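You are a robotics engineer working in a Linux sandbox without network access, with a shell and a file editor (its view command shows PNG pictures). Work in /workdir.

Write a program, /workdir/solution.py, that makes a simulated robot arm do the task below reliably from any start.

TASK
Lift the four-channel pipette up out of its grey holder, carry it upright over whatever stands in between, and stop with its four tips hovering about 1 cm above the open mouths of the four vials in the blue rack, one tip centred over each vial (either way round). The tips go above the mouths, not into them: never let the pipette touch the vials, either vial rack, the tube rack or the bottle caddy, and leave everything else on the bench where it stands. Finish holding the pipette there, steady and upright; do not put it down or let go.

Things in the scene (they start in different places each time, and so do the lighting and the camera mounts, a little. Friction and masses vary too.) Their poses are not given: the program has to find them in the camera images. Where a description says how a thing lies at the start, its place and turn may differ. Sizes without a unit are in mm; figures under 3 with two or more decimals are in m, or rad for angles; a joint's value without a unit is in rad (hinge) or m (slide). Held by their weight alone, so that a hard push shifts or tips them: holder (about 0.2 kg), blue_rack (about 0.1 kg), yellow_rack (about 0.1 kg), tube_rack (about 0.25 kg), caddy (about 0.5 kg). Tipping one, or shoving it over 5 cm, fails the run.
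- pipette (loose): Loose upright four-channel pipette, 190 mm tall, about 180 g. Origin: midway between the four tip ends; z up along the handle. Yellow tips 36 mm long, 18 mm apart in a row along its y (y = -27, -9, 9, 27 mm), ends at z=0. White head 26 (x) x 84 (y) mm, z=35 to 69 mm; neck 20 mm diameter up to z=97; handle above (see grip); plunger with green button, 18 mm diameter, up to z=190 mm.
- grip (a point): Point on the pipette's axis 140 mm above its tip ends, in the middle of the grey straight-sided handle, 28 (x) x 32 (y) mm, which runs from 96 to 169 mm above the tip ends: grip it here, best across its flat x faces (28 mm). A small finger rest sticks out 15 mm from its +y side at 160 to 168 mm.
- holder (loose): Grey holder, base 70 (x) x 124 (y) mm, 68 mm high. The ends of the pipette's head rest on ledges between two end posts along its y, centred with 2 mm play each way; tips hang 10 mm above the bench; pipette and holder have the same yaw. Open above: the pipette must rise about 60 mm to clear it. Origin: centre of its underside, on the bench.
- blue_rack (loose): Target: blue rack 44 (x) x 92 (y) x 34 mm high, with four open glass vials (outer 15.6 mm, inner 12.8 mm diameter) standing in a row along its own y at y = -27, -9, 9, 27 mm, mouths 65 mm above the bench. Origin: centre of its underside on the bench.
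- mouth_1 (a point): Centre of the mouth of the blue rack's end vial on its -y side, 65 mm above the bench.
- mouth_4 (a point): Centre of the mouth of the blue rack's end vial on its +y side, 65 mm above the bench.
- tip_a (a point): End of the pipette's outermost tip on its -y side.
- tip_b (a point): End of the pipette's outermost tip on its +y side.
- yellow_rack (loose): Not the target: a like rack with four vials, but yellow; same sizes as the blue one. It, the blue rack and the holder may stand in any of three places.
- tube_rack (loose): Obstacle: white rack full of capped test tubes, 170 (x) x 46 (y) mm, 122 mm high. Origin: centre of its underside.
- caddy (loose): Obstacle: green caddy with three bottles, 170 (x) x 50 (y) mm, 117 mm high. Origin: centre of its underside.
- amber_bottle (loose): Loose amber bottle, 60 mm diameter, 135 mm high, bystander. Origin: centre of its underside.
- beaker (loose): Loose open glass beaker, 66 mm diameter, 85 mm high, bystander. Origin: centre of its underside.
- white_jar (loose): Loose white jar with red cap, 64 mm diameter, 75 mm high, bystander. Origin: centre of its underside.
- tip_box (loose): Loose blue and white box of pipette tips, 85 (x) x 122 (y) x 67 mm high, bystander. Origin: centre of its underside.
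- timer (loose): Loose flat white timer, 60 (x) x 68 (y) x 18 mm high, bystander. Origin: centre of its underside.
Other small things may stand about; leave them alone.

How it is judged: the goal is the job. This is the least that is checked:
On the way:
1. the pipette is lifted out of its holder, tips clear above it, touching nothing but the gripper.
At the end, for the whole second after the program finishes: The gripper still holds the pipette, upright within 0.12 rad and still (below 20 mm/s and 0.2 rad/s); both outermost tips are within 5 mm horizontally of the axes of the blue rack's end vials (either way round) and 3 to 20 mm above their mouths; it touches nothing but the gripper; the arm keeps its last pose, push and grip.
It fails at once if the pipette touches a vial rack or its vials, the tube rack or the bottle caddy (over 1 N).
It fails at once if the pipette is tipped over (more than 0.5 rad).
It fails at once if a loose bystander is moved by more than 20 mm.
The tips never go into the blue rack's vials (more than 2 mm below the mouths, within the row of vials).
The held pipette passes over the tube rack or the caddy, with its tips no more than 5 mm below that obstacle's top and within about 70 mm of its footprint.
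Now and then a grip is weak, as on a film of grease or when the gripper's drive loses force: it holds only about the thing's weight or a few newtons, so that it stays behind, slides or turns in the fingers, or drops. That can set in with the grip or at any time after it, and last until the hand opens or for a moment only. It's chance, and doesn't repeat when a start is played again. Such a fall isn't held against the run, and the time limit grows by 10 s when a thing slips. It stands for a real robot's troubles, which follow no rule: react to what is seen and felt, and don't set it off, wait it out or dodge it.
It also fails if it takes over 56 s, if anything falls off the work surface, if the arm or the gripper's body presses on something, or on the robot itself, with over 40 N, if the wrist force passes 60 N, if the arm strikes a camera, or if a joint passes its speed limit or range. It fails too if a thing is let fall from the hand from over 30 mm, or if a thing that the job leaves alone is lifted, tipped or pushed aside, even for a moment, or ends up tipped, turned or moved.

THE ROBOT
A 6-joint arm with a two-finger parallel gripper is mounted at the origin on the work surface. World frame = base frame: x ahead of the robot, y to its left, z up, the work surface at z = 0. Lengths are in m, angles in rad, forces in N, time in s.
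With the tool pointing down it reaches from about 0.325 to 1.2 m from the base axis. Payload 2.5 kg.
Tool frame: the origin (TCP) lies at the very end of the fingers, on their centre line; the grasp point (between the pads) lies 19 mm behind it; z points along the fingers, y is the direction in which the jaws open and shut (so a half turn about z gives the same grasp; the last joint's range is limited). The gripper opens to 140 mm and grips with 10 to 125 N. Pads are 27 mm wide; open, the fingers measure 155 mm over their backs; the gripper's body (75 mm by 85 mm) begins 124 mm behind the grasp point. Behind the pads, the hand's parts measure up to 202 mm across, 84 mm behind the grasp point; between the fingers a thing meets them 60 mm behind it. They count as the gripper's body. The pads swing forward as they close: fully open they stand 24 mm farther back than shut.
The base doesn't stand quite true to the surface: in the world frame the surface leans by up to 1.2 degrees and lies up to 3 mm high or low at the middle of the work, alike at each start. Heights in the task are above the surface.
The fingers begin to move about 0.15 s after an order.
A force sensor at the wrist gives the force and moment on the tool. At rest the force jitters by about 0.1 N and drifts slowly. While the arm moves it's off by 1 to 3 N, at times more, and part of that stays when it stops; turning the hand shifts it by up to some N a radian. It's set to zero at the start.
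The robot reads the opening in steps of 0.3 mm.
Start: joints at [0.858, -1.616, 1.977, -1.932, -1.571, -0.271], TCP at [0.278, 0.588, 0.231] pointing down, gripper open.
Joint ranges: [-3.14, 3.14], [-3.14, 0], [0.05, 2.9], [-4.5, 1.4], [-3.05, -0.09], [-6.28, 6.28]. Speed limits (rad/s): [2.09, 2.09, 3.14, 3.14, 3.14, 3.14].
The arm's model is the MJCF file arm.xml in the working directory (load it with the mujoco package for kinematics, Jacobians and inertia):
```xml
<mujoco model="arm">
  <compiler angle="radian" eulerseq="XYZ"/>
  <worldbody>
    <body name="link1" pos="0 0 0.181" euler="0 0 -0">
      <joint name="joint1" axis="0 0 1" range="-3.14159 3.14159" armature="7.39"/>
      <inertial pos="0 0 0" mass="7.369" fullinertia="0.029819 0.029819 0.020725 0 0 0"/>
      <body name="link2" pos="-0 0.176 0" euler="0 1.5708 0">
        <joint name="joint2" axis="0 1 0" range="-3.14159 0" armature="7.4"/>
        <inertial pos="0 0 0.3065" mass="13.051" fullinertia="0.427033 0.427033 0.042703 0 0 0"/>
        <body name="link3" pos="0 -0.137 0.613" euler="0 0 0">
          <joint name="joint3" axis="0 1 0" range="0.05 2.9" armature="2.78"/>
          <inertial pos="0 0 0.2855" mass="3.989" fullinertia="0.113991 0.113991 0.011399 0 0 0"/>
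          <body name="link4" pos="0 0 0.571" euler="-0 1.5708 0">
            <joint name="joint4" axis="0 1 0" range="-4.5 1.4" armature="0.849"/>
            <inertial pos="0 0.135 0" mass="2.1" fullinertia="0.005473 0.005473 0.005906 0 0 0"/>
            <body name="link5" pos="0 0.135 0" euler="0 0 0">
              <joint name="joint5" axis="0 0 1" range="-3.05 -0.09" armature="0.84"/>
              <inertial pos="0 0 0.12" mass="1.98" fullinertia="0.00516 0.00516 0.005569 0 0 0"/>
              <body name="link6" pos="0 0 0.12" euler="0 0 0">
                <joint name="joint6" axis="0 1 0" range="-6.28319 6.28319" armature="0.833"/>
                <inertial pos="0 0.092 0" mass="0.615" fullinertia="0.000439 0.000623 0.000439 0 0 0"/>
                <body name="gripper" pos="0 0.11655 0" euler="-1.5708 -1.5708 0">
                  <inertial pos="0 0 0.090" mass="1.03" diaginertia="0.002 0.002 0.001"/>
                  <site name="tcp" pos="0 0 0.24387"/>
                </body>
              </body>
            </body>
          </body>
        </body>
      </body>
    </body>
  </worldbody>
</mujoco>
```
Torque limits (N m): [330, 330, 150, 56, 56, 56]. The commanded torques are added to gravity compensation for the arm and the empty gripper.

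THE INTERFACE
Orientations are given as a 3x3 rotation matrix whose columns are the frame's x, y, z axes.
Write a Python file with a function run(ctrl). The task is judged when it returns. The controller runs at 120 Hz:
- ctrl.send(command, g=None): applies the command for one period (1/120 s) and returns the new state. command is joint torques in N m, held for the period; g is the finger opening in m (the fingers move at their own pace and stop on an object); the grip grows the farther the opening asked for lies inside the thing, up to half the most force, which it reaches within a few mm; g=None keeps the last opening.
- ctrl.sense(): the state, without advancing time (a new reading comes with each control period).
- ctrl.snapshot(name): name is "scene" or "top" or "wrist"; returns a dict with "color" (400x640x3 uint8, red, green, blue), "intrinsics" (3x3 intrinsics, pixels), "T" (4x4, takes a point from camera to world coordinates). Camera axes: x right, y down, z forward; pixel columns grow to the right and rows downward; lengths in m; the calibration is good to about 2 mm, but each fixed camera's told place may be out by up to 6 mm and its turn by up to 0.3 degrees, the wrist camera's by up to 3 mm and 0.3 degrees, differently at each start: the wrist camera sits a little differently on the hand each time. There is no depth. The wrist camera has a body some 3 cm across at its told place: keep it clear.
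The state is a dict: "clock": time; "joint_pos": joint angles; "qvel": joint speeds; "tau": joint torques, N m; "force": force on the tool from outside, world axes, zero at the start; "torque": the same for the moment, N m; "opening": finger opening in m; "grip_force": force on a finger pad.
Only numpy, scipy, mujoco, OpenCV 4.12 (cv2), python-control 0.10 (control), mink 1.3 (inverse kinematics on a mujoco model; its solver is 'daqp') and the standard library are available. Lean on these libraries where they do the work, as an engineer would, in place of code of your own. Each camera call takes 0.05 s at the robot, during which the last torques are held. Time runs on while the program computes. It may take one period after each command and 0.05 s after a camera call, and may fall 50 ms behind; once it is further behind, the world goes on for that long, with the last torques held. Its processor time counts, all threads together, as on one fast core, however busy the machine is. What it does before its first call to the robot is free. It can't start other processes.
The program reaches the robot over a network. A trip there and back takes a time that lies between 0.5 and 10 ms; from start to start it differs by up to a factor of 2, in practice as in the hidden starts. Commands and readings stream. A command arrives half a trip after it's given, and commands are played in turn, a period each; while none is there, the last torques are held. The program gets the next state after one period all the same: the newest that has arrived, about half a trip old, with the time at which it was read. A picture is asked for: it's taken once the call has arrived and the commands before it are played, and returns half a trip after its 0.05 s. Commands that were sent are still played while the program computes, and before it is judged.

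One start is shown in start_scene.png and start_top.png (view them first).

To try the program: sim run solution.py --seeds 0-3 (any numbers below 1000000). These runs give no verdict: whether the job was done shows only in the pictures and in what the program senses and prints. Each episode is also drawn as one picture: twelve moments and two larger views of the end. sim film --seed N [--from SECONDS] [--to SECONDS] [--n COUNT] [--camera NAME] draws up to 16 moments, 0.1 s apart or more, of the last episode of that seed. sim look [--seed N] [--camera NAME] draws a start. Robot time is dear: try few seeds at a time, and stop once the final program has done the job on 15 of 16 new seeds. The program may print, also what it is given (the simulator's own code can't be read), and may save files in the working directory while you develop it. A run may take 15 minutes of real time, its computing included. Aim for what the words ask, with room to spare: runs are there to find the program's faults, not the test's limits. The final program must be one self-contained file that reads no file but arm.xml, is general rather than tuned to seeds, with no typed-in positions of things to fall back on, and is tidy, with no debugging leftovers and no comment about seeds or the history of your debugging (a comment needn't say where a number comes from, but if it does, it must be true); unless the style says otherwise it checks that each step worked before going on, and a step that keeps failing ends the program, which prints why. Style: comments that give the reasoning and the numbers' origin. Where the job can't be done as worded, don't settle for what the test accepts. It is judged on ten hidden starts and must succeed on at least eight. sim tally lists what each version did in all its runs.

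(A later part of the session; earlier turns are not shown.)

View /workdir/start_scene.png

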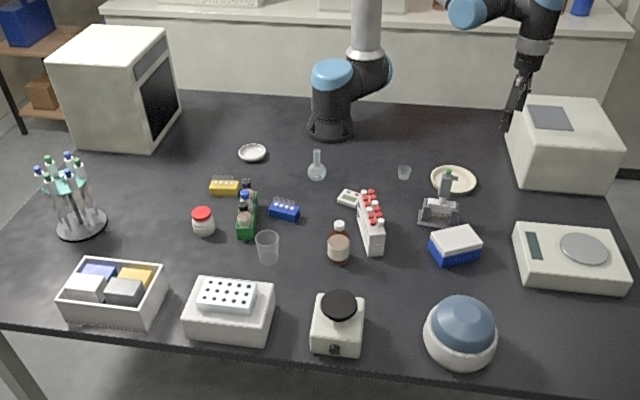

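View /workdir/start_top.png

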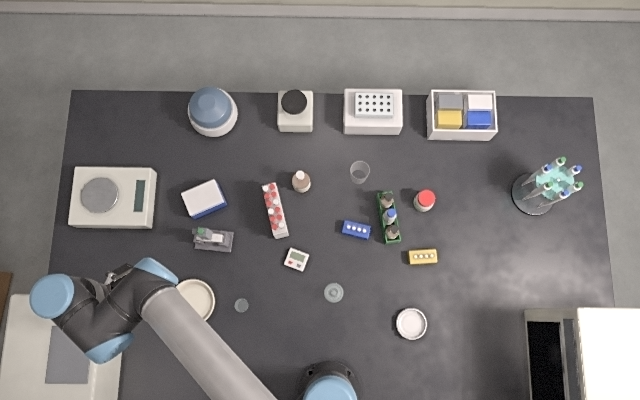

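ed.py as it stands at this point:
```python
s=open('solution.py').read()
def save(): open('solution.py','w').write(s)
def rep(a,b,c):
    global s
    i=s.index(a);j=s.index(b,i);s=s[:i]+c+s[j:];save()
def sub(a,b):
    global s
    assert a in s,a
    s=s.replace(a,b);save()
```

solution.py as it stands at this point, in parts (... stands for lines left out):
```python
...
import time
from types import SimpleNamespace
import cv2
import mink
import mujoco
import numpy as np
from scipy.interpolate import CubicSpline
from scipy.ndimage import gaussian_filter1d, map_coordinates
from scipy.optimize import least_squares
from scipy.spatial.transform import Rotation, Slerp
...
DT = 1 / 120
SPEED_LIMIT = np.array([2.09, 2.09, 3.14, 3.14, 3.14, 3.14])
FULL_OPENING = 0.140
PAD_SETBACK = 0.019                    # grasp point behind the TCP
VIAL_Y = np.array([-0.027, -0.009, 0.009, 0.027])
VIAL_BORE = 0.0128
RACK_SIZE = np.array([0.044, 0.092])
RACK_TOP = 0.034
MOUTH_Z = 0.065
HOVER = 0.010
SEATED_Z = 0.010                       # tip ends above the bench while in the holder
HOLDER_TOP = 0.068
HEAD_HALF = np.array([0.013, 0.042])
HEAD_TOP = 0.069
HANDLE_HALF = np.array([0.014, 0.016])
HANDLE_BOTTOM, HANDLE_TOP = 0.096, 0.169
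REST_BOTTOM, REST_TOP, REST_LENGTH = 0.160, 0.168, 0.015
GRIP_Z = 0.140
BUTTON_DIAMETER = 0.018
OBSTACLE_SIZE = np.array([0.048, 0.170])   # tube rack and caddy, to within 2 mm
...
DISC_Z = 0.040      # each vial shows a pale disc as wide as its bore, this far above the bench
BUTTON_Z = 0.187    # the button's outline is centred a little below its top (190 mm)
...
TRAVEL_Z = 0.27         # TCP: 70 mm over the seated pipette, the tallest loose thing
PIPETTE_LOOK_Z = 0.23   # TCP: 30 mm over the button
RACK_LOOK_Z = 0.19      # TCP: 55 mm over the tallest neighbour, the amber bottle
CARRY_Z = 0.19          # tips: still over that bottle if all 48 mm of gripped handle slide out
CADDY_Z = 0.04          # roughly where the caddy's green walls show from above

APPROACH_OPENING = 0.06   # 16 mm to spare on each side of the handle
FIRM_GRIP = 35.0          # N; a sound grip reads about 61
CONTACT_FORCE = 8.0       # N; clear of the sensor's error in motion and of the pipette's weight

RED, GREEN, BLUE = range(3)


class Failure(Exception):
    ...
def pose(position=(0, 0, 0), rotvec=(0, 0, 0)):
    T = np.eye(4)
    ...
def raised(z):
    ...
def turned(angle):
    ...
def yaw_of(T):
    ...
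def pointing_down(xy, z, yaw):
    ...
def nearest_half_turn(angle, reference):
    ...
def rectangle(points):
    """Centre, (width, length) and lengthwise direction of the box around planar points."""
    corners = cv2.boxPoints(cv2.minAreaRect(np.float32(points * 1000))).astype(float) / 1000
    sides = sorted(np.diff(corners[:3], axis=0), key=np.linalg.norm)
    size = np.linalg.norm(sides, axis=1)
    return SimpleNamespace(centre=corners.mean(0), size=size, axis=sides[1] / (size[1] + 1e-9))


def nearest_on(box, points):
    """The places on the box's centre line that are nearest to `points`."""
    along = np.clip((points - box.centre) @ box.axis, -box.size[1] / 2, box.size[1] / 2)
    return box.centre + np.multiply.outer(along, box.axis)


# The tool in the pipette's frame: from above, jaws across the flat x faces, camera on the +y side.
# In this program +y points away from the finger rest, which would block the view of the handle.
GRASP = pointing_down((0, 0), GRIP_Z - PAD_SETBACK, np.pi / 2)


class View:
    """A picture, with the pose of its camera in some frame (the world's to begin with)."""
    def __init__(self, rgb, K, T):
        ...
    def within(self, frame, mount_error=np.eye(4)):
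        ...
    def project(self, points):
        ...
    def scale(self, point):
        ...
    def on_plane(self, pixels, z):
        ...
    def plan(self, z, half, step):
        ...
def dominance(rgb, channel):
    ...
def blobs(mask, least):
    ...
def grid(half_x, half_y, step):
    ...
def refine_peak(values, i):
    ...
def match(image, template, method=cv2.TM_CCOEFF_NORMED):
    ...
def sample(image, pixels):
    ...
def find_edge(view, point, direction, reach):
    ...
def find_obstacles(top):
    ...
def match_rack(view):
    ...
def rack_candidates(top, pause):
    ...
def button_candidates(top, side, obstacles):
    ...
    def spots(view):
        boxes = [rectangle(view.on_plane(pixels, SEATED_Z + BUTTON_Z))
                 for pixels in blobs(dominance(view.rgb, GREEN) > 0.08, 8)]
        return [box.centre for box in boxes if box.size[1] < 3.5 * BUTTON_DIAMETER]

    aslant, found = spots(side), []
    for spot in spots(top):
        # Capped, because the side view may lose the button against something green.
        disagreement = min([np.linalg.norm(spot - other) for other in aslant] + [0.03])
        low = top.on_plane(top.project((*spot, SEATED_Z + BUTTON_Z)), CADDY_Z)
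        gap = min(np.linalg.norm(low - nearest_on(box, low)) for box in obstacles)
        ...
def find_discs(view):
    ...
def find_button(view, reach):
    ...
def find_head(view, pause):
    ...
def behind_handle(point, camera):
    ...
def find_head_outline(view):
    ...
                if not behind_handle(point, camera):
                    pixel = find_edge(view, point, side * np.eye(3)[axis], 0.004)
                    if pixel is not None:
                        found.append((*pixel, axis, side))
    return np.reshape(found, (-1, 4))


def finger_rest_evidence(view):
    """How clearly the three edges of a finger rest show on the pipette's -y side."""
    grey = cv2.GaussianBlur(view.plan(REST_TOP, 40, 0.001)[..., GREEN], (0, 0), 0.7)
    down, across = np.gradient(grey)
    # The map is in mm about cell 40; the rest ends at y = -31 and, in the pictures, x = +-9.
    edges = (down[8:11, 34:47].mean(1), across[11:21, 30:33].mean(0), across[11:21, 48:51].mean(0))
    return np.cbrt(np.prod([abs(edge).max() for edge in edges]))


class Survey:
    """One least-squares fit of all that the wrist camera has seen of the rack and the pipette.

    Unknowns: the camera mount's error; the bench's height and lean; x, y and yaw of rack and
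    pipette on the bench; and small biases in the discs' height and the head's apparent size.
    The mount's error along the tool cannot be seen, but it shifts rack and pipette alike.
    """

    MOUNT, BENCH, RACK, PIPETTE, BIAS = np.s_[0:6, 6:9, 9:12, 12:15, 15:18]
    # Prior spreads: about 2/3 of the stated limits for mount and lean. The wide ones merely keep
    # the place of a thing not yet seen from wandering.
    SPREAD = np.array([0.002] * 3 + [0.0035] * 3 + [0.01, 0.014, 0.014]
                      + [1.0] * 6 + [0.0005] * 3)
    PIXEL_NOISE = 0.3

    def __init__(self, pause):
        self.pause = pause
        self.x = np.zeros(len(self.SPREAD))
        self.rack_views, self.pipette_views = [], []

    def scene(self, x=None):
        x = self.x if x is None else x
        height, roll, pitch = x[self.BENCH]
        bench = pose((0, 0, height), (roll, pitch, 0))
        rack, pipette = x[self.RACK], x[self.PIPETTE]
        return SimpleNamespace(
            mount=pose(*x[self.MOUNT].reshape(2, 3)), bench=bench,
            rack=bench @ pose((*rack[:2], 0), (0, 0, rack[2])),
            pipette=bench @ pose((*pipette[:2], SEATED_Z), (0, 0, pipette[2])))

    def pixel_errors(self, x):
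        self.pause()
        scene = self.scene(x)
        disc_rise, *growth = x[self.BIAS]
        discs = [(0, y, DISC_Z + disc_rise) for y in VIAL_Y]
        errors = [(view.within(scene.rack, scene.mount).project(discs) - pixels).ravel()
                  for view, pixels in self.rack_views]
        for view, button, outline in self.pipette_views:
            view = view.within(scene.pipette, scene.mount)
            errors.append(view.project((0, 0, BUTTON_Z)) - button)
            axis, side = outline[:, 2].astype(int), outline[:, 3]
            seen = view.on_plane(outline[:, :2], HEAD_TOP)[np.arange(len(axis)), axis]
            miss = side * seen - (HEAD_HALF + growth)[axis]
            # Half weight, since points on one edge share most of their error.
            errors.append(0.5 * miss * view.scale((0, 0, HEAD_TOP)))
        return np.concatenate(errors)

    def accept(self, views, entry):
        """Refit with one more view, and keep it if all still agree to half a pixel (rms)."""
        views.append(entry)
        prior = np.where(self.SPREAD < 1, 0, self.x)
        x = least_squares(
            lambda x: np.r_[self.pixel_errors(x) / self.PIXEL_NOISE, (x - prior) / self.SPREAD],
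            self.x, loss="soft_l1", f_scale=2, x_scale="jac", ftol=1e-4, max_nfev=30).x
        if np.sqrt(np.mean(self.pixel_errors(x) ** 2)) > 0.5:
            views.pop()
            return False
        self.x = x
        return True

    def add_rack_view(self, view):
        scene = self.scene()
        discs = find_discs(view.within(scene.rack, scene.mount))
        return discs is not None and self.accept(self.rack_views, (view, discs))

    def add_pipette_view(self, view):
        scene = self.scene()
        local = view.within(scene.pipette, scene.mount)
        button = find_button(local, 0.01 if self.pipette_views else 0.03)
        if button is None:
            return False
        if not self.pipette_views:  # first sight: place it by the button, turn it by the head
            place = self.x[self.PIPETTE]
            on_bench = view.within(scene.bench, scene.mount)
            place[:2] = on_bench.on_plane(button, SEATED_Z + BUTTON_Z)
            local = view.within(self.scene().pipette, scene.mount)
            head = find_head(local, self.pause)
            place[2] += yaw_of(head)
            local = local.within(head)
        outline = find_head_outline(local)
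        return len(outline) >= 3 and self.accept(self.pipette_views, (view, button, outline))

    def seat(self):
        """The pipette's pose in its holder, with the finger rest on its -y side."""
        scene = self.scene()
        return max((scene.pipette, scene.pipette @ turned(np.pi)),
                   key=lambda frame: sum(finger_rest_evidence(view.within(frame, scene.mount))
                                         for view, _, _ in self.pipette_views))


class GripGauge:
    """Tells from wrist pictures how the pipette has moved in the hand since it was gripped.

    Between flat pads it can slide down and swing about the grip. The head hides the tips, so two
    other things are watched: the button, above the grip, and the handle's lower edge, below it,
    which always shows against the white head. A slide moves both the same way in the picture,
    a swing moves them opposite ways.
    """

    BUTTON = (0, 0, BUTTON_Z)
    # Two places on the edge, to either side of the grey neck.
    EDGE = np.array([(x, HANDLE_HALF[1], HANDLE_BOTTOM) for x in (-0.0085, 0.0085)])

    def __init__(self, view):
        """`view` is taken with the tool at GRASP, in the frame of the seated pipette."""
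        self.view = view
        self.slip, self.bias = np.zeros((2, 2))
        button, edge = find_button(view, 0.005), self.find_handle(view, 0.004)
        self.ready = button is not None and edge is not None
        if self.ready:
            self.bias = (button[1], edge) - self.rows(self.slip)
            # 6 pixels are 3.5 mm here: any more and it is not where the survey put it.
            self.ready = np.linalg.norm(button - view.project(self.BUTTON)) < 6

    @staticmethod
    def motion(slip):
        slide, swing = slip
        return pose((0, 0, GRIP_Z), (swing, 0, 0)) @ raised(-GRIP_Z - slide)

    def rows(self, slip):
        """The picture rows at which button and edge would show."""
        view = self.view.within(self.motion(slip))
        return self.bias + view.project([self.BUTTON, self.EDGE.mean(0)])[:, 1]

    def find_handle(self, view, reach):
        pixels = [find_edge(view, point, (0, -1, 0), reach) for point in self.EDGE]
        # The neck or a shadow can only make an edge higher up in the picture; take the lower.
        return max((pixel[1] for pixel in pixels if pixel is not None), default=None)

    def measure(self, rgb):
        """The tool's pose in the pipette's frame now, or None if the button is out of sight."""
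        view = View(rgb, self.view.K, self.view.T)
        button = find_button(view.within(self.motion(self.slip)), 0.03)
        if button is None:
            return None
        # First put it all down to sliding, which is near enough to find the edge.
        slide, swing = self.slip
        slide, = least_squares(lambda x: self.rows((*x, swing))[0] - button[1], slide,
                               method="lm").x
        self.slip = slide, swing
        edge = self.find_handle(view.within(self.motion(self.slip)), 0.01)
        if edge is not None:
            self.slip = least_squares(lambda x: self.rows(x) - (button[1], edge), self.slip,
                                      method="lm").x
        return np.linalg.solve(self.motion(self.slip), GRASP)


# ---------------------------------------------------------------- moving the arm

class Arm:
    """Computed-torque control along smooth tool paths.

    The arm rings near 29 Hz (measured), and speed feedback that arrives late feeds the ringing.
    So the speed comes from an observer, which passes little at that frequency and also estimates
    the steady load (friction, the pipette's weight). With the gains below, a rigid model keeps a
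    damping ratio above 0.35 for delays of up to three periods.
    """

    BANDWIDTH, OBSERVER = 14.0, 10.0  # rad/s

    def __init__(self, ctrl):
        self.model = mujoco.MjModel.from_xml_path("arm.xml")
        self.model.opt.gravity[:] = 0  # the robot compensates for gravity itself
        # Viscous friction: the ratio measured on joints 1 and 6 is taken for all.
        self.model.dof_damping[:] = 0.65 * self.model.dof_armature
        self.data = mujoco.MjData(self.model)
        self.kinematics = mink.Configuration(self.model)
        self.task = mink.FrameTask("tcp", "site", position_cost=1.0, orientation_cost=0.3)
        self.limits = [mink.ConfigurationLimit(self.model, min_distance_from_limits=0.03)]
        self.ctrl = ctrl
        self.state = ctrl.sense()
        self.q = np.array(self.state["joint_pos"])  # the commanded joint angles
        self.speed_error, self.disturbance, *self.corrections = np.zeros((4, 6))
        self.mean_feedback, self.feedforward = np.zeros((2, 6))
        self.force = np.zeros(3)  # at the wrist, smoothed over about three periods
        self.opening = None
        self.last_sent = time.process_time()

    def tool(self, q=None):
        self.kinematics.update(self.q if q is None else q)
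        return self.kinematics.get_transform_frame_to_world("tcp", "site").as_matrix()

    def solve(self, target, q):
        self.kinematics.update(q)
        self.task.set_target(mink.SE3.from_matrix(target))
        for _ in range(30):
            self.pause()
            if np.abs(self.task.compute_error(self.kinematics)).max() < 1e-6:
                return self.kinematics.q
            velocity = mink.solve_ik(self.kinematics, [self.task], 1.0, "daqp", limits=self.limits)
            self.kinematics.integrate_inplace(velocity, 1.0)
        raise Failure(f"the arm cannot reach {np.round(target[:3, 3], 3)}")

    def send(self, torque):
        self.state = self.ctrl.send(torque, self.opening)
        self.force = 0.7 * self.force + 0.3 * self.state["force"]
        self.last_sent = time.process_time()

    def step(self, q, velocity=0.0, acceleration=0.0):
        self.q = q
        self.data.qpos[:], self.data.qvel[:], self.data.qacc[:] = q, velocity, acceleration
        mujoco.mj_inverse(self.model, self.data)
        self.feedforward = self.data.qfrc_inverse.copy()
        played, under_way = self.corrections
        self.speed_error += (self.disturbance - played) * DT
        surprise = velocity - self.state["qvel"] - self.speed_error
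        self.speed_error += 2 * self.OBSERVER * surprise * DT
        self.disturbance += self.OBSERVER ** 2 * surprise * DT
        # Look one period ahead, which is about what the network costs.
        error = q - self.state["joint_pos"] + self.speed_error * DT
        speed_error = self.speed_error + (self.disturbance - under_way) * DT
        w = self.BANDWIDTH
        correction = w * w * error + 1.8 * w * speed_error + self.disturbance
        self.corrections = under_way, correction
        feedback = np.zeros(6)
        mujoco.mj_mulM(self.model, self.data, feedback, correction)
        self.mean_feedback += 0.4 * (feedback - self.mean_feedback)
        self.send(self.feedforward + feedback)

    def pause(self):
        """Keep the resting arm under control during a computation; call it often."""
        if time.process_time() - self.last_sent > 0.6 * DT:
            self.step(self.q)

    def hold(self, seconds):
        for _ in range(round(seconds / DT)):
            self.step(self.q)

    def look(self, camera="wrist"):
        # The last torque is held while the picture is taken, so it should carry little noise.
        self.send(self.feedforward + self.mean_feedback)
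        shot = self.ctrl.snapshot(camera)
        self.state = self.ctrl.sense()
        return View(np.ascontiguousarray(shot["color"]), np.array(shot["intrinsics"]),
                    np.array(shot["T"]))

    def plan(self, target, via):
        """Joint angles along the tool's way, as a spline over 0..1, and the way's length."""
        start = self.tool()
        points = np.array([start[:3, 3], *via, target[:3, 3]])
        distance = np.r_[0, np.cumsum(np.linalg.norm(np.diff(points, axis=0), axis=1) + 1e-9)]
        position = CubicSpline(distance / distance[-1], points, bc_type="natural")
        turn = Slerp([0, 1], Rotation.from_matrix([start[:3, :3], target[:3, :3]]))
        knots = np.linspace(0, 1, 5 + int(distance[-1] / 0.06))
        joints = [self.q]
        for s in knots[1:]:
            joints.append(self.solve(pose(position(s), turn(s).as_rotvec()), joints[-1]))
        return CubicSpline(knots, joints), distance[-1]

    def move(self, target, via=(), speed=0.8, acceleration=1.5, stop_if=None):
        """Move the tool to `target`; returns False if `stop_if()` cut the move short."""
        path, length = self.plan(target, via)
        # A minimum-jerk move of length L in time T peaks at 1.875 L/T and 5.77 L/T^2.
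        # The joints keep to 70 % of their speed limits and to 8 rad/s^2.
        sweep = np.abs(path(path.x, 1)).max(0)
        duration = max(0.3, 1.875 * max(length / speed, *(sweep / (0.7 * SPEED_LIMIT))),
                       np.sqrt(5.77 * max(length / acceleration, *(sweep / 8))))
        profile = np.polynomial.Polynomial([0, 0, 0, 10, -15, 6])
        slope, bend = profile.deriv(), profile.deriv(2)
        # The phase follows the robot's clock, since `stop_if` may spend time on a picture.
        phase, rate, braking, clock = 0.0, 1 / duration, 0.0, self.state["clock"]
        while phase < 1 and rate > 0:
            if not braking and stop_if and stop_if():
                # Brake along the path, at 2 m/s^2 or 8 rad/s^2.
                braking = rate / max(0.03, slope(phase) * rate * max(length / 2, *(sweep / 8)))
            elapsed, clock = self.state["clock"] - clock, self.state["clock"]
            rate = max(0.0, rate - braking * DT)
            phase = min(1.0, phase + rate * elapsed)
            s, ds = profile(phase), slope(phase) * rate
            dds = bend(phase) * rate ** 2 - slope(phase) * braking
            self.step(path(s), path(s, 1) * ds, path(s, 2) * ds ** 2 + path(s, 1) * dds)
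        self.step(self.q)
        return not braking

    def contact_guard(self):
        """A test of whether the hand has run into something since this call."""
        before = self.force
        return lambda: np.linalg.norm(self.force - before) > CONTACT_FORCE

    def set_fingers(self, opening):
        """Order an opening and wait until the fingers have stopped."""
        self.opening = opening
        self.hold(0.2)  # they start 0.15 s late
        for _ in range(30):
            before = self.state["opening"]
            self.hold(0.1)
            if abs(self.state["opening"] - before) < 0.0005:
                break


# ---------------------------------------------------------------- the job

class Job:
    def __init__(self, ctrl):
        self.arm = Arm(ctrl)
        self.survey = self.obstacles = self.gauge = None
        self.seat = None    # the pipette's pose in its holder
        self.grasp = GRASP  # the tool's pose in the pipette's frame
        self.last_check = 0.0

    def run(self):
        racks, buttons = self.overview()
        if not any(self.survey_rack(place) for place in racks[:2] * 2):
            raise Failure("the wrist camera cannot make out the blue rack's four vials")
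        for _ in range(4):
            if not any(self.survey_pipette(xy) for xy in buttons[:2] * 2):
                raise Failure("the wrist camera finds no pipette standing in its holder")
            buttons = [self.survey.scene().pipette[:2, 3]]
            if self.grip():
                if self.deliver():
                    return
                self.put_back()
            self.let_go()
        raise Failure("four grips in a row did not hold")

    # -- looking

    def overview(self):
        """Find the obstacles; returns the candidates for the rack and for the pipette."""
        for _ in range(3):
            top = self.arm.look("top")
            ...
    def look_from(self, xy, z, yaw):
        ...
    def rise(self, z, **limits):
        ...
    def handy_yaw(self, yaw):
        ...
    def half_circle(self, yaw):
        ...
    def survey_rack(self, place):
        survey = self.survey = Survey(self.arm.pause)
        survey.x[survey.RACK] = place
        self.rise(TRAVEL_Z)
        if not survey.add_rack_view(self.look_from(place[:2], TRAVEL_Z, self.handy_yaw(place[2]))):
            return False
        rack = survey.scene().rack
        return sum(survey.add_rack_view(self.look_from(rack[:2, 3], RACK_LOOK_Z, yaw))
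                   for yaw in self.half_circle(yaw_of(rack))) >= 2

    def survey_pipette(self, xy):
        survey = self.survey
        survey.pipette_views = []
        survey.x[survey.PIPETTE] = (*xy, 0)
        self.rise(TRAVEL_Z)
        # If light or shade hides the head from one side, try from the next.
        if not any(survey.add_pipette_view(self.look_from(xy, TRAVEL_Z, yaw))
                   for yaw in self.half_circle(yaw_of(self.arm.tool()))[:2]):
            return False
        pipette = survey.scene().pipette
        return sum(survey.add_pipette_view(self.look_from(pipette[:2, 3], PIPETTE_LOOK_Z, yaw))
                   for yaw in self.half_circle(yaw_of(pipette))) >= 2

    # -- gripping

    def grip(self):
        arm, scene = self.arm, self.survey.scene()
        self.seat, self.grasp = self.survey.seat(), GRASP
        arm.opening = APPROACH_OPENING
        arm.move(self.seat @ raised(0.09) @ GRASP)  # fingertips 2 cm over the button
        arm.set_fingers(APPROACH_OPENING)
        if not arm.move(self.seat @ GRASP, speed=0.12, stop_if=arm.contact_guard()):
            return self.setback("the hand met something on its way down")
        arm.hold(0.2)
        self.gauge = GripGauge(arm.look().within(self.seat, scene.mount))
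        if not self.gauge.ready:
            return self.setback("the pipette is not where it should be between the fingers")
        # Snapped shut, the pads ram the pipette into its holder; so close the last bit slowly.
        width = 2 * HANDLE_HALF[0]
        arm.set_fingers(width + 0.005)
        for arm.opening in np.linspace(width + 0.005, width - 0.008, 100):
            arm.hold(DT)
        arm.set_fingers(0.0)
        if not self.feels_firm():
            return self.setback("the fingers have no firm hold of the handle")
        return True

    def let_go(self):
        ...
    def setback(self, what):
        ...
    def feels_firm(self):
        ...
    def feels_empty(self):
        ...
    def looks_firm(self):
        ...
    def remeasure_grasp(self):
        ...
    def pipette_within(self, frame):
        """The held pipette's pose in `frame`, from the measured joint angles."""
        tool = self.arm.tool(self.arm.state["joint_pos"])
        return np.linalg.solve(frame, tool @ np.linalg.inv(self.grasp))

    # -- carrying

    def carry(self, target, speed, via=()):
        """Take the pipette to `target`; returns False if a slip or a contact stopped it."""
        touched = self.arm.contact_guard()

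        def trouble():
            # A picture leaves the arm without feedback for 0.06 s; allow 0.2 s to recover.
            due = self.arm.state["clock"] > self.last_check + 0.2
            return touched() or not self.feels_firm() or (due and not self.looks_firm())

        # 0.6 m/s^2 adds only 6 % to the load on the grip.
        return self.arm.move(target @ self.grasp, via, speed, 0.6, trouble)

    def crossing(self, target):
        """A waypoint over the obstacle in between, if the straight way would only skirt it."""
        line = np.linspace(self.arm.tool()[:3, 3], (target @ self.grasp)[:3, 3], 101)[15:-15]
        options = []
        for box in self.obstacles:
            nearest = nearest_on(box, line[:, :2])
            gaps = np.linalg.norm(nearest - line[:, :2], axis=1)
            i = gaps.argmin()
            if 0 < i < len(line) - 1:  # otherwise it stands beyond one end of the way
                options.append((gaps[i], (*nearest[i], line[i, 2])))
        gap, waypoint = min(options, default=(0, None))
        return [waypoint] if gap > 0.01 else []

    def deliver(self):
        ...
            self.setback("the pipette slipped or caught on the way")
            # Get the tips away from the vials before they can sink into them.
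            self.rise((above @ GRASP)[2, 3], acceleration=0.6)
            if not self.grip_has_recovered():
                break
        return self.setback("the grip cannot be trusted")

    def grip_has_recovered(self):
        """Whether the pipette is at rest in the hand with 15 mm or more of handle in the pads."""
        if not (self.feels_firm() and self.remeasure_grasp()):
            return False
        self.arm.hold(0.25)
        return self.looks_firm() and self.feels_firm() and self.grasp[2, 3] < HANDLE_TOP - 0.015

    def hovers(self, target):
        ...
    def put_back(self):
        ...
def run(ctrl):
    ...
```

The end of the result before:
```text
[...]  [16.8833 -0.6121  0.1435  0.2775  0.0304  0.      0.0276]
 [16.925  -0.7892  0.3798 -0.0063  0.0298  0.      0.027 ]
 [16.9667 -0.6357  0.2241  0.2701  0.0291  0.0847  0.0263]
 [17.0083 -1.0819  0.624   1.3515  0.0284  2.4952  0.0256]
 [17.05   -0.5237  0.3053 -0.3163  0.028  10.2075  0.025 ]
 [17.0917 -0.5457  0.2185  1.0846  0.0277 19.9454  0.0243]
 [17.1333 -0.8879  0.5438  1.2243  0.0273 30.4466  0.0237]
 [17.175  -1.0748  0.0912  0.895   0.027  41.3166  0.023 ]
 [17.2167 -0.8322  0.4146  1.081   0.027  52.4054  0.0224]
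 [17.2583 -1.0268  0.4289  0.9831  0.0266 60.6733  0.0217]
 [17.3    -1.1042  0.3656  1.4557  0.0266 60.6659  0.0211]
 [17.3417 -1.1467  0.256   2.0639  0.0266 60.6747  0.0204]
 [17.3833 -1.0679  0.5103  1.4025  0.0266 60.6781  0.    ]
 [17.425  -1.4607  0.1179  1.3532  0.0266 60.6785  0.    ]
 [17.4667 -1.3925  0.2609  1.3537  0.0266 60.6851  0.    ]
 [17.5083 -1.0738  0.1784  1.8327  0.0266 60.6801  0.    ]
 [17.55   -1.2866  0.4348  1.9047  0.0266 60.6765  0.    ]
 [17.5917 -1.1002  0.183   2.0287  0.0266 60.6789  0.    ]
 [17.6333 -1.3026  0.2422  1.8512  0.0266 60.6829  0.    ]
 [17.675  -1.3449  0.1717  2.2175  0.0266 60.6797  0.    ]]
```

```bash
cd /workdir; python -c "
import pickle,numpy as np
np.set_printoptions(precision=4,suppress=True,linewidth=200)
S=pickle.load(open('d/r19319823102.pkl','rb'))['S'];print(S[(S[:,0]>19)&(S[:,0]<20.3)][::12][:,[0,9,13,14,15]])"
cat > t7.py <<'E'
from solution import *
import pickle,sys
W=lambda v:View(v['color'],v['intrinsics'],v['T']);ims=[]
m=mujoco.MjModel.from_xml_path('arm.xml');d=mujoco.MjData(m)
def fk(q):
    d.qpos[:]=q;mujoco.mj_kinematics(m,d);return d.site_xpos[0]+d.site_xmat[0].reshape(3,3)[:,2]*.121
for f in sys.argv[1:]:
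    D=pickle.load(open(f,'rb'));s=Survey(0);s.x=D['x'];sc=s.scene();v=W(D['P'][-2][2]);S=D['S']
    c=v.within(sc.rack).project((0,0,.075)).astype(int)
    a=cv2.resize(v.rgb[c[1]-30:c[1]+30,c[0]-26:c[0]+26,::-1],None,fx=6,fy=6,interpolation=cv2.INTER_CUBIC)
    b=cv2.resize(D['P'][-3][2]['color'][135:255,295:350,::-1],None,fx=3,fy=3,interpolation=cv2.INTER_CUBIC)
    ims.append(np.hstack([cv2.convertScaleAbs(a,alpha=1.4),b]))
    P=np.array([fk(q) for q in S[S[:,14]>35][:,1:7]]);ob=find_obstacles(W(D['P'][0][2]))
    print(f,'open',S[-1,13].round(4),'F',S[-1,14].round(),'pass mm',[round(1e3*np.linalg.norm(P[:,:2]-nearest_on(b,P[:,:2]),axis=1).min()) for b in ob],[(b.size*1e3).round().tolist() for b in ob],'q6',S[:,6].min().round(1),S[:,6].max().round(1),'q3',S[:,3].max().round(2),'end ptp mm',(np.ptp(P[-60:],axis=0)*1e3).round(2))
while len(ims)%4:ims.append(ims[0]*0)
cv2.imwrite('m.png',np.vstack([np.hstack(ims[i:i+4]) for i in range(0,len(ims),4)]))
E
python t7.py d/r192* d/r193* d/r1915*
```

View /workdir/m.png

```text
[[19.0083  0.2932  0.0322  0.      0.0296]
 [19.1083  0.349   0.0308  0.      0.028 ]
 [19.2083  0.2079  0.0291  0.      0.0264]
 [19.3083  0.8873  0.0277 10.2443  0.0249]
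 [19.4083  1.6302  0.0273 37.8819  0.0233]
 [19.5083  1.3751  0.0266 61.2054  0.0217]
 [19.6083 -0.4431  0.0273 37.8349  0.0201]
 [19.7083  0.2338  0.0273 29.      0.    ]
 [19.8083  1.1969  0.0273 28.933   0.    ]
 [19.9083  1.6188  0.0273 28.9342  0.    ]
 [20.0083  1.711   0.0273 28.942   0.06  ]
 [20.1083  0.1371  0.0332  0.      0.06  ]
 [20.2083  0.432   0.0578  0.      0.06  ]]
d/r19268248526.pkl open 0.0266 F 61.0 pass mm [42, 1] [[42.0, 143.0], [61.0, 187.0]] q6 -3.9 2.0 q3 2.16 end ptp mm [0.2  0.15 0.18]
d/r19271523533.pkl open 0.0266 F 61.0 pass mm [98, 1] [[36.0, 143.0], [62.0, 184.0]] q6 -4.9 2.5 q3 2.17 end ptp mm [0.2  0.14 0.22]
d/r19273383871.pkl open 0.0266 F 61.0 pass mm [146, 1] [[36.0, 143.0], [61.0, 187.0]] q6 -1.0 2.5 q3 2.24 end ptp mm [0.09 0.16 0.17]
d/r19275702018.pkl open 0.0266 F 61.0 pass mm [19, 3] [[42.0, 145.0], [66.0, 185.0]] q6 -3.6 1.7 q3 2.19 end ptp mm [0.16 0.14 0.14]
d/r19298465496.pkl open 0.027 F 52.0 pass mm [187, 115] [[42.0, 143.0], [62.0, 185.0]] q6 -0.6 2.6 q3 2.25 end ptp mm [0.25 0.18 0.23]
d/r19319823102.pkl open 0.0266 F 61.0 pass mm [1, 1] [[42.0, 142.0], [67.0, 187.0]] q6 -5.2 2.3 q3 2.3 end ptp mm [0.13 0.24 0.37]
d/r19156346657.pkl open 0.0266 F 61.0 pass mm [225, 1] [[36.0, 141.0], [66.0, 187.0]] q6 -3.7 1.4 q3 2.19 end ptp mm [0.16 0.17 0.14]
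d/r19156382525.pkl open 0.0266 F 61.0 pass mm [73, 94] [[36.0, 147.0], [67.0, 186.0]] q6 -3.7 2.3 q3 2.39 end ptp mm [0.12 0.15 0.14]
```

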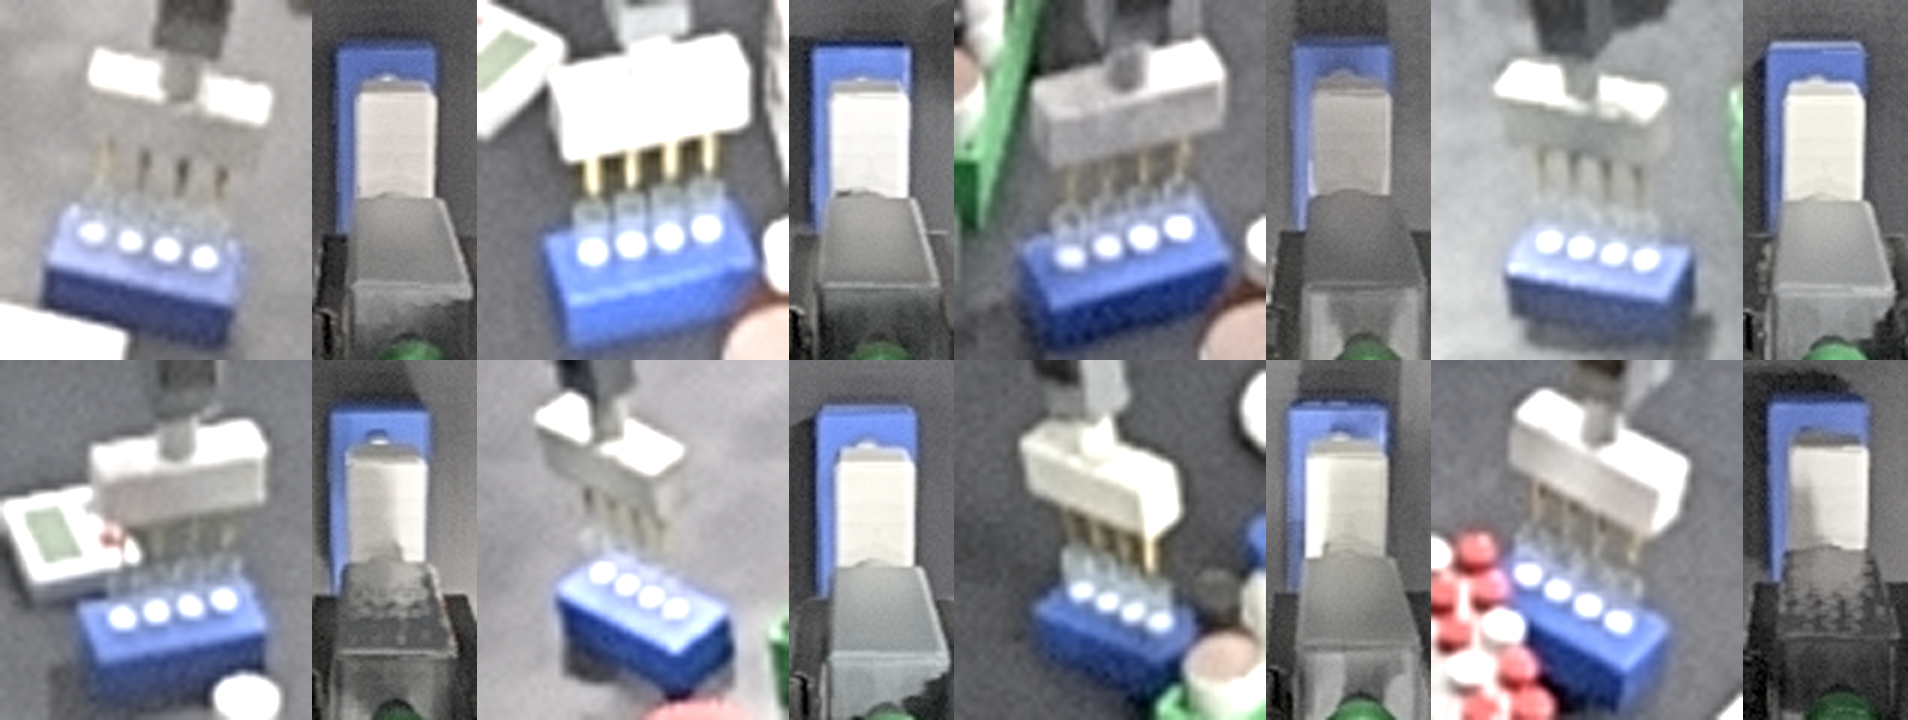

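```bash
cd /workdir; cat > t8.py <<'E'
from solution import *
import pickle,sys
np.set_printoptions(precision=3,suppress=True,linewidth=200)
W=lambda v:View(v['color'],v['intrinsics'],v['T']);ims=[]
for f in sys.argv[1:]:
    D=pickle.load(open(f,'rb'));v=W(D['P'][0][2]);print(find_obstacles(v),D['x'][9:15]);S=D['S']
    ims.append(cv2.resize(v.rgb[130:300,180:460,::-1],None,fx=3,fy=3))
    print(S[S[:,14]>1][::20,14].round(),D['G'].T)
cv2.imwrite('m.png',np.hstack(ims))
E
python t8.py d/r19298465496.pkl d/r19156382525.pkl
```

View /workdir/m.png

```text
[namespace(centre=array([0.665, 0.215]), size=array([0.042, 0.143]), axis=array([ 0.993, -0.117])), namespace(centre=array([ 0.439, -0.265]), size=array([0.062, 0.185]), axis=array([ 0.937, -0.349]))] [ 0.507  0.058 -2.73   0.568 -0.19  -0.015]
[ 2. 45. 61. 61. 61. 61. 61. 61. 52. 52. 52. 52. 52. 52. 52. 52. 52. 52. 52. 52. 52. 52. 52. 52. 52. 52. 52. 52. 52. 52. 52. 52. 52.] [[17.767 18.042 18.317 18.592 18.867 19.15  19.417 19.683 19.967 20.242 20.517 20.8   21.075 21.35  21.633 21.9   22.167 22.442 22.867 23.083]
 [-0.12  -0.341 -0.044  0.155  0.362  0.209  0.25   0.249  0.228  0.231 -0.161 -0.058  0.03   0.146  0.319  0.137  0.215 -0.034  0.115 -0.017]
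 [-0.795 -0.615 -0.97  -0.8   -0.893 -0.519 -0.523 -0.619 -0.83  -0.505 -0.377 -0.293 -0.297 -0.43  -0.475 -0.284 -0.337 -0.356 -0.325 -0.24 ]]
[namespace(centre=array([0.649, 0.204]), size=array([0.036, 0.147]), axis=array([0.966, 0.258])), namespace(centre=array([ 0.617, -0.194]), size=array([0.067, 0.186]), axis=array([ 0.999, -0.041]))] [ 0.516  0.252 -0.549  0.433 -0.161 -0.157]
[ 2. 45. 61. 61. 61. 61. 61. 61. 61. 61. 61. 61. 61. 61. 61. 61. 61. 61. 61. 61. 61. 61. 61. 61. 61. 61. 61. 61. 61. 61. 61. 61. 61. 61. 61.] [[17.683 17.967 18.242 18.525 18.792 19.067 19.342 19.625 19.9   20.175 20.45  20.733 21.008 21.283 21.558 21.842 22.117 22.392 22.667 22.933 23.25  23.467]
 [ 0.033  0.075  0.081  0.043 -0.127 -0.106 -0.05  -0.003  0.089 -0.004  0.006 -0.114 -0.295 -0.134 -0.179 -0.158 -0.119 -0.231 -0.212 -0.112 -0.466 -0.133]
 [ 0.895  0.918  1.183  1.156  1.328  0.991  0.938  0.851  0.748  0.879  1.321  0.696  0.702  0.483  0.207  0.267  0.039  0.266  0.191 -0.072  0.815 -0.019]]
```

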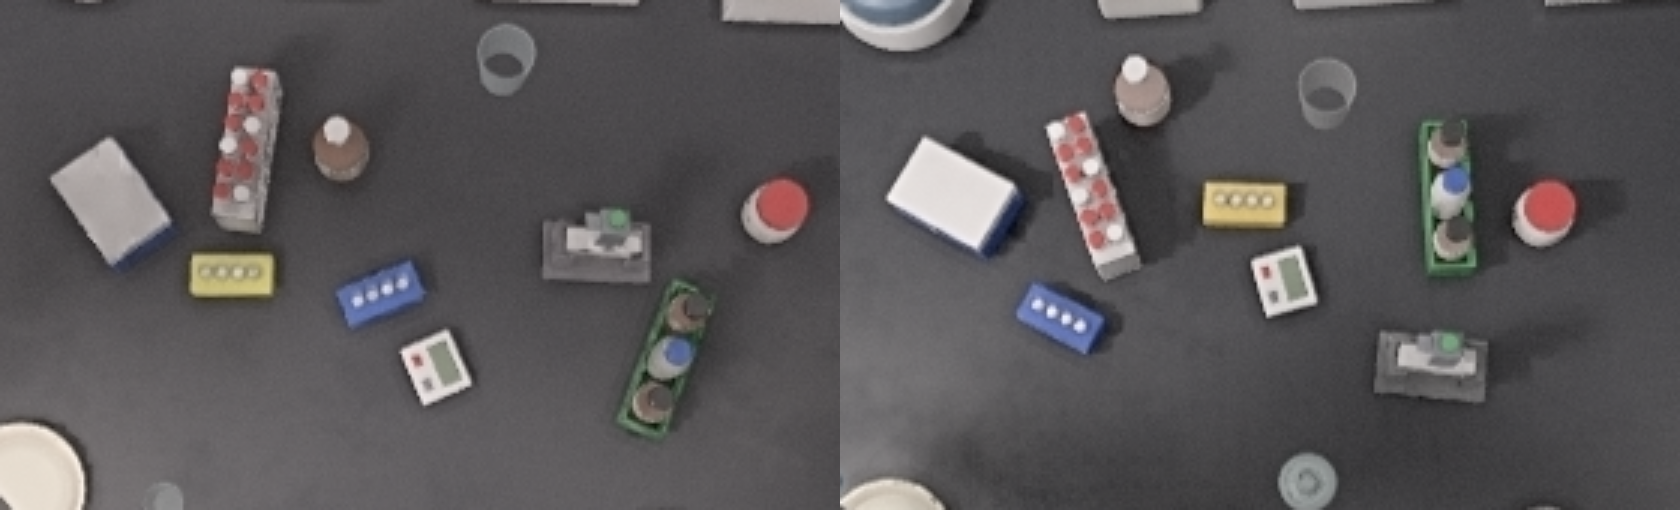

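```bash
cd /workdir; python - <<'E'
from ed import *
rep("        for _ in range(4):\n            if not any(self.survey_pipette","    # -- looking",'''        for _ in range(4):
            if not self.still_seated():
                if not any(self.survey_pipette(xy) for xy in buttons[:2] * 2):
                    raise Failure("the wrist camera finds no pipette standing in its holder")
                self.line_up()
                buttons = [self.seat[:2, 3]]
            if self.grip():
                if self.deliver():
                    return
                self.put_back()
            self.arm.set_fingers(APPROACH_OPENING)
        raise Failure("four grips in a row did not hold")

''')
sub('''        self.rise(TRAVEL_Z)
        # If light''','''        self.rise(TRAVEL_Z)
        self.arm.opening = FULL_OPENING  # out of the camera's way
        # If light''')
rep("    def grip(self)","        # Snapped shut",'''    def line_up(self):
        self.seat = self.survey.seat()
        self.arm.opening = APPROACH_OPENING
        self.arm.move(self.seat @ raised(0.09) @ GRASP)  # fingertips 2 cm over the button
        self.arm.set_fingers(APPROACH_OPENING)

    def still_seated(self):
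        """After letting go: whether one picture shows the pipette back in place, saving a survey.

        It may have shifted within the holder's play. Were it leaning or standing too high,
        button and head would disagree about that shift.
        """
        if self.seat is None:
            return False
        view = self.arm.look().within(self.seat, self.survey.scene().mount)
        button = find_button(view, 0.01)
        if button is None:
            return False
        shift = pose((*view.on_plane(button, BUTTON_Z), 0))
        view = view.within(shift)
        outline = find_head_outline(view)
        misses = [abs(outline_misses(view, outline[outline[:, 2] == axis])) for axis in (0, 1)]
        self.seat = self.seat @ shift
        return (np.linalg.norm(shift[:3, 3]) < 0.004
                and all(len(miss) and np.median(miss) < 0.0013 for miss in misses))

    def grip(self):
        arm = self.arm
        self.grasp = GRASP
        if not arm.move(self.seat @ GRASP, speed=0.12, stop_if=arm.contact_guard()):
            self.seat = None
            return self.setback("the hand met something on its way down")
        arm.hold(0.2)
        self.gauge = GripGauge(arm.look().within(self.seat, self.survey.scene().mount))
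        if not self.gauge.ready:
            self.seat = None
            return self.setback("the pipette is not where it should be between the fingers")
''')
sub("def finger_rest_evidence",'''def outline_misses(view, outline, half=HEAD_HALF):
    """How far each outline point lies outside the edge it belongs to."""
    axis, side = outline[:, 2].astype(int), outline[:, 3]
    return side * view.on_plane(outline[:, :2], HEAD_TOP)[np.arange(len(axis)), axis] - half[axis]


def finger_rest_evidence''')
rep("            axis, side = outline[:, 2].astype(int), outline[:, 3]\n            seen","            # Half weight","            miss = outline_misses(view, outline, HEAD_HALF + growth)\n")
sub("FIRM_GRIP = 35.0          # N; a sound grip reads about 61","FIRM_GRIP = 45.0          # N; three quarters of the 61 that a sound grip reads")
sub("acceleration=1.5, stop_if=None):","acceleration=1.5, stop_if=None, brake=2.0):")
rep("                # Brake along","            elapsed, clock",'''                # Brake along the path, at `brake` m/s^2 or 8 rad/s^2.
                stopping_time = slope(phase) * rate * max(length / brake, *(sweep / 8))
                braking = rate / max(0.03, stopping_time)
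''')
sub("def carry(self, target, speed, via=()):","def carry(self, target, **limits):")
sub("self.arm.move(target @ self.grasp, via, speed, 0.6, trouble)","self.arm.move(target @ self.grasp, acceleration=0.6, stop_if=trouble, **limits)")
rep("    def crossing","    def grip_has_recovered",'''    def route(self, start, end):
        """Poses that lead the pipette from `start` to `end` over the tube rack or the caddy.

        The task asks for that even where neither stands right in between; the way then bends,
        as little as it can, over a place 3 cm or more from an obstacle's end.
        """
        spots = np.vstack([box.centre + np.outer(np.linspace(-0.055, 0.055, 23), box.axis)
                           for box in self.obstacles])
        before, after = (np.linalg.norm(spots - T[:2, 3], axis=1) for T in (start, end))
        best = np.argmin(before + after)
        share = before[best] / (before[best] + after[best])
        whole = np.linalg.solve(start, end)
        midway = start @ pose(share * whole[:3, 3], (0, 0, share * yaw_of(whole)))
        if np.linalg.norm(midway[:2, 3] - spots[best]) < 0.02:  # within its width as it is
            return [end]
        midway[:2, 3] = spots[best]
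        return [midway, end]

    def deliver(self):
        """Lift, cross and lower; returns False if the pipette needs a fresh grip."""
        lifted = self.seat @ raised(CARRY_Z - SEATED_Z)
        if not self.carry(lifted, speed=0.18):
            return self.setback("the grip weakened, or the pipette slipped or caught, on lifting")
        rack = self.survey.scene().rack
        yaw = yaw_of(rack @ GRASP)
        rack = rack @ turned(self.handy_yaw(yaw) - yaw)  # either way round will do
        above, hover = rack @ raised(CARRY_Z), rack @ raised(MOUTH_Z + HOVER)
        ahead = self.route(lifted, above)
        for _ in range(3):
            # Hard braking would swing a loosely held pipette.
            while ahead and self.carry(ahead[0], speed=0.4, brake=0.6):
                ahead.pop(0)
            if not ahead and self.carry(hover, speed=0.15) and self.hovers(hover):
                return True
            self.setback("the grip weakened, or the pipette slipped or caught, on the way")
            # Get the tips away from the vials before they can sink into them.
            self.rise((above @ GRASP)[2, 3], acceleration=0.6)
            if not self.grip_has_recovered():
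                break
            ahead = ahead or [above]
        return self.setback("the grip cannot be trusted")

''')
rep("def nearest_on","# The tool in the pip",'''def gap_to_centre_line(box, point):
    along = np.clip((point - box.centre) @ box.axis, -box.size[1] / 2, box.size[1] / 2)
    return np.linalg.norm(box.centre + along * box.axis - point)


''')
sub("np.linalg.norm(low - nearest_on(box, low))","gap_to_centre_line(box, low)")
E
sed -i 's/np.linalg.norm(P\[:,:2\]-nearest_on(b,P\[:,:2\]),axis=1).min()/min(gap_to_centre_line(b,p[:2]) for p in P)/' t7.py
cat > inj.py <<'E'

def _inject(s,g):
    st=s.st
    if st is None: return g
    if s.t0 is None and g==0 and st['grip_force']>50: s.t0=st['clock']
    if s.t0 and g==0:
        t=st['clock']-s.t0-AT
        if 0<t<DUR: return GAP
    return g
E
(cat solution.py rec.py inj.py; echo "AT,DUR,GAP=3.2,.075,.031") > dev.py; sim run dev.py --seeds 10| grep -v drawn
(cat solution.py rec.py inj.py; echo "AT,DUR,GAP=1.3,.075,.031") > dev.py; sim run dev.py --seeds 5| grep -v drawn
```

```text
seed 10: ran (42.67 s, 0.08 s of it while the program computed)
  peaks (forces smoothed over 0.04 s; joint_speed as a share of its limit): {'wrist_N': 4.47, 'joint_speed': 0.7}
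  printed:
    20.8 s: the grip weakened, or the pipette slipped or caught, on the way
    20.8 s: the grip cannot be trusted
    28.5 s: the grip weakened, or the pipette slipped or caught, on lifting
    Done: the tips hover over the blue rack's vials.
    d/r19621708026.pkl t 40.4667 obst 2
    views 4 [5, 4, 9, 4] 1.3 -2.2 -0.5 1.5 2.4 0.2 0.5 2.3 5.3 507.3 58.0 -2729.9 568.2 -190.0 -15.9 -0.1 0.0 -0.1
    gauge [ -0.5 -30.5] [ 0.5 -0.1]
    [[17.8, -0.1, -0.7], [18.0, 0.2, -1.0], [18.3, 0.2, -0.8], [18.6, 0.2, -1.0], [18.8, 0.4, -0.9], [19.1, 0.3, -0.8], [19.4, 0.1, -0.7], [19.7, 0.3, -0.7], [19.9, 0.4, -0.8], [20.2, 0.1, -0.9], [20.5, 0.2, -0.8], [20.8, 0.2, -0.8], [20.9, 0.1, -29.5], [21.9, 0.2, -30.5], [22.8, 0.3, -30.5], [24.5, 0.4, -30.5], [27.5, -0.1, -0.6], [27.7, 0.1, -0.6], [28.0, -0.2, -0.3], [28.3, -0.2, -0.4], [28.5, 0.0, -0.7], [28.6, 0.4, -3.4], [29.2, 0.2, -3.5], [30.8, 0.5, -3.3], [33.6, -0.5, -0.6], [33.9, -0.3, -0.7], [34.2, -0.2, -0.5], [34.4, -0.3, -0.4], [34.7, -0.2, -0.3], [35.0, -0.2, -0.2], [35.3, -0.2, -0.4], [35.5, -0.0, -0.3], [35.8, -0.1, -0.3], [36.1, 0.1, -0.6], [36.4, 0.1, -0.5], [36.6, -0.2, -0.4], [36.9, -0.2, -0.4], [37.2, -0.0, -0.2], [37.5, -0.2, -0.2], [37.8, 0.0, -0.2], [38.0, -0.1, -0.2], [38.3, -0.1, -0.2], [38.6, -0.2, -0.2], [38.9, -0.1, -0.1], [39.1, -0.1, -0.1], [39.4, -0.1, -0.1], [39.7, -0.1, -0.1], [40.0, -0.0, -0.2], [40.3, -0.1, -0.2]]
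1 run
seed 5: ran (33.42 s, 0.06 s of it while the program computed)
  peaks (forces smoothed over 0.04 s; joint_speed as a share of its limit): {'wrist_N': 5.24, 'joint_speed': 0.7}
  printed:
    18.9 s: the grip weakened, or the pipette slipped or caught, on lifting
    Done: the tips hover over the blue rack's vials.
    d/r19661659867.pkl t 31.2583 obst 2
    views 4 [5, 4, 9, 4] -1.3 0.5 0.2 -1.1 0.3 0.4 0.5 3.0 5.3 515.6 252.1 -548.9 432.4 -161.4 -164.1 -0.1 0.1 0.1
    gauge [ -0.4 -34.8] [ 0.3 -0.1]
    [[17.7, -0.0, -0.1], [18.0, -0.0, -0.1], [18.2, -0.1, -0.2], [18.5, -0.0, -0.1], [18.8, -0.2, -0.3], [19.0, -0.2, -34.7], [19.0, -0.1, -34.8], [19.6, -0.1, -34.7], [21.3, -0.3, -34.8], [24.3, 0.0, -0.6], [24.6, 0.1, -0.8], [24.9, 0.1, -0.6], [25.2, 0.1, -0.7], [25.4, 0.2, -0.6], [25.7, 0.2, -0.6], [26.0, 0.1, -0.6], [26.2, 0.1, -0.7], [26.5, 0.2, -0.5], [26.8, 0.3, -0.6], [27.1, 0.1, -0.6], [27.3, 0.1, -0.7], [27.6, -0.2, -0.6], [27.9, -0.0, -0.7], [28.2, 0.1, -1.1], [28.4, 0.1, -1.1], [28.7, -0.1, -1.1], [29.0, -0.4, -1.1], [29.2, -0.1, -0.9], [29.5, -0.2, -1.1], [29.8, 0.2, -1.0], [30.0, 0.1, -1.0], [30.3, -0.0, -1.1], [30.6, 0.1, -1.1], [30.8, 0.1, -1.1], [31.1, 0.1, -1.0]]
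1 run
```

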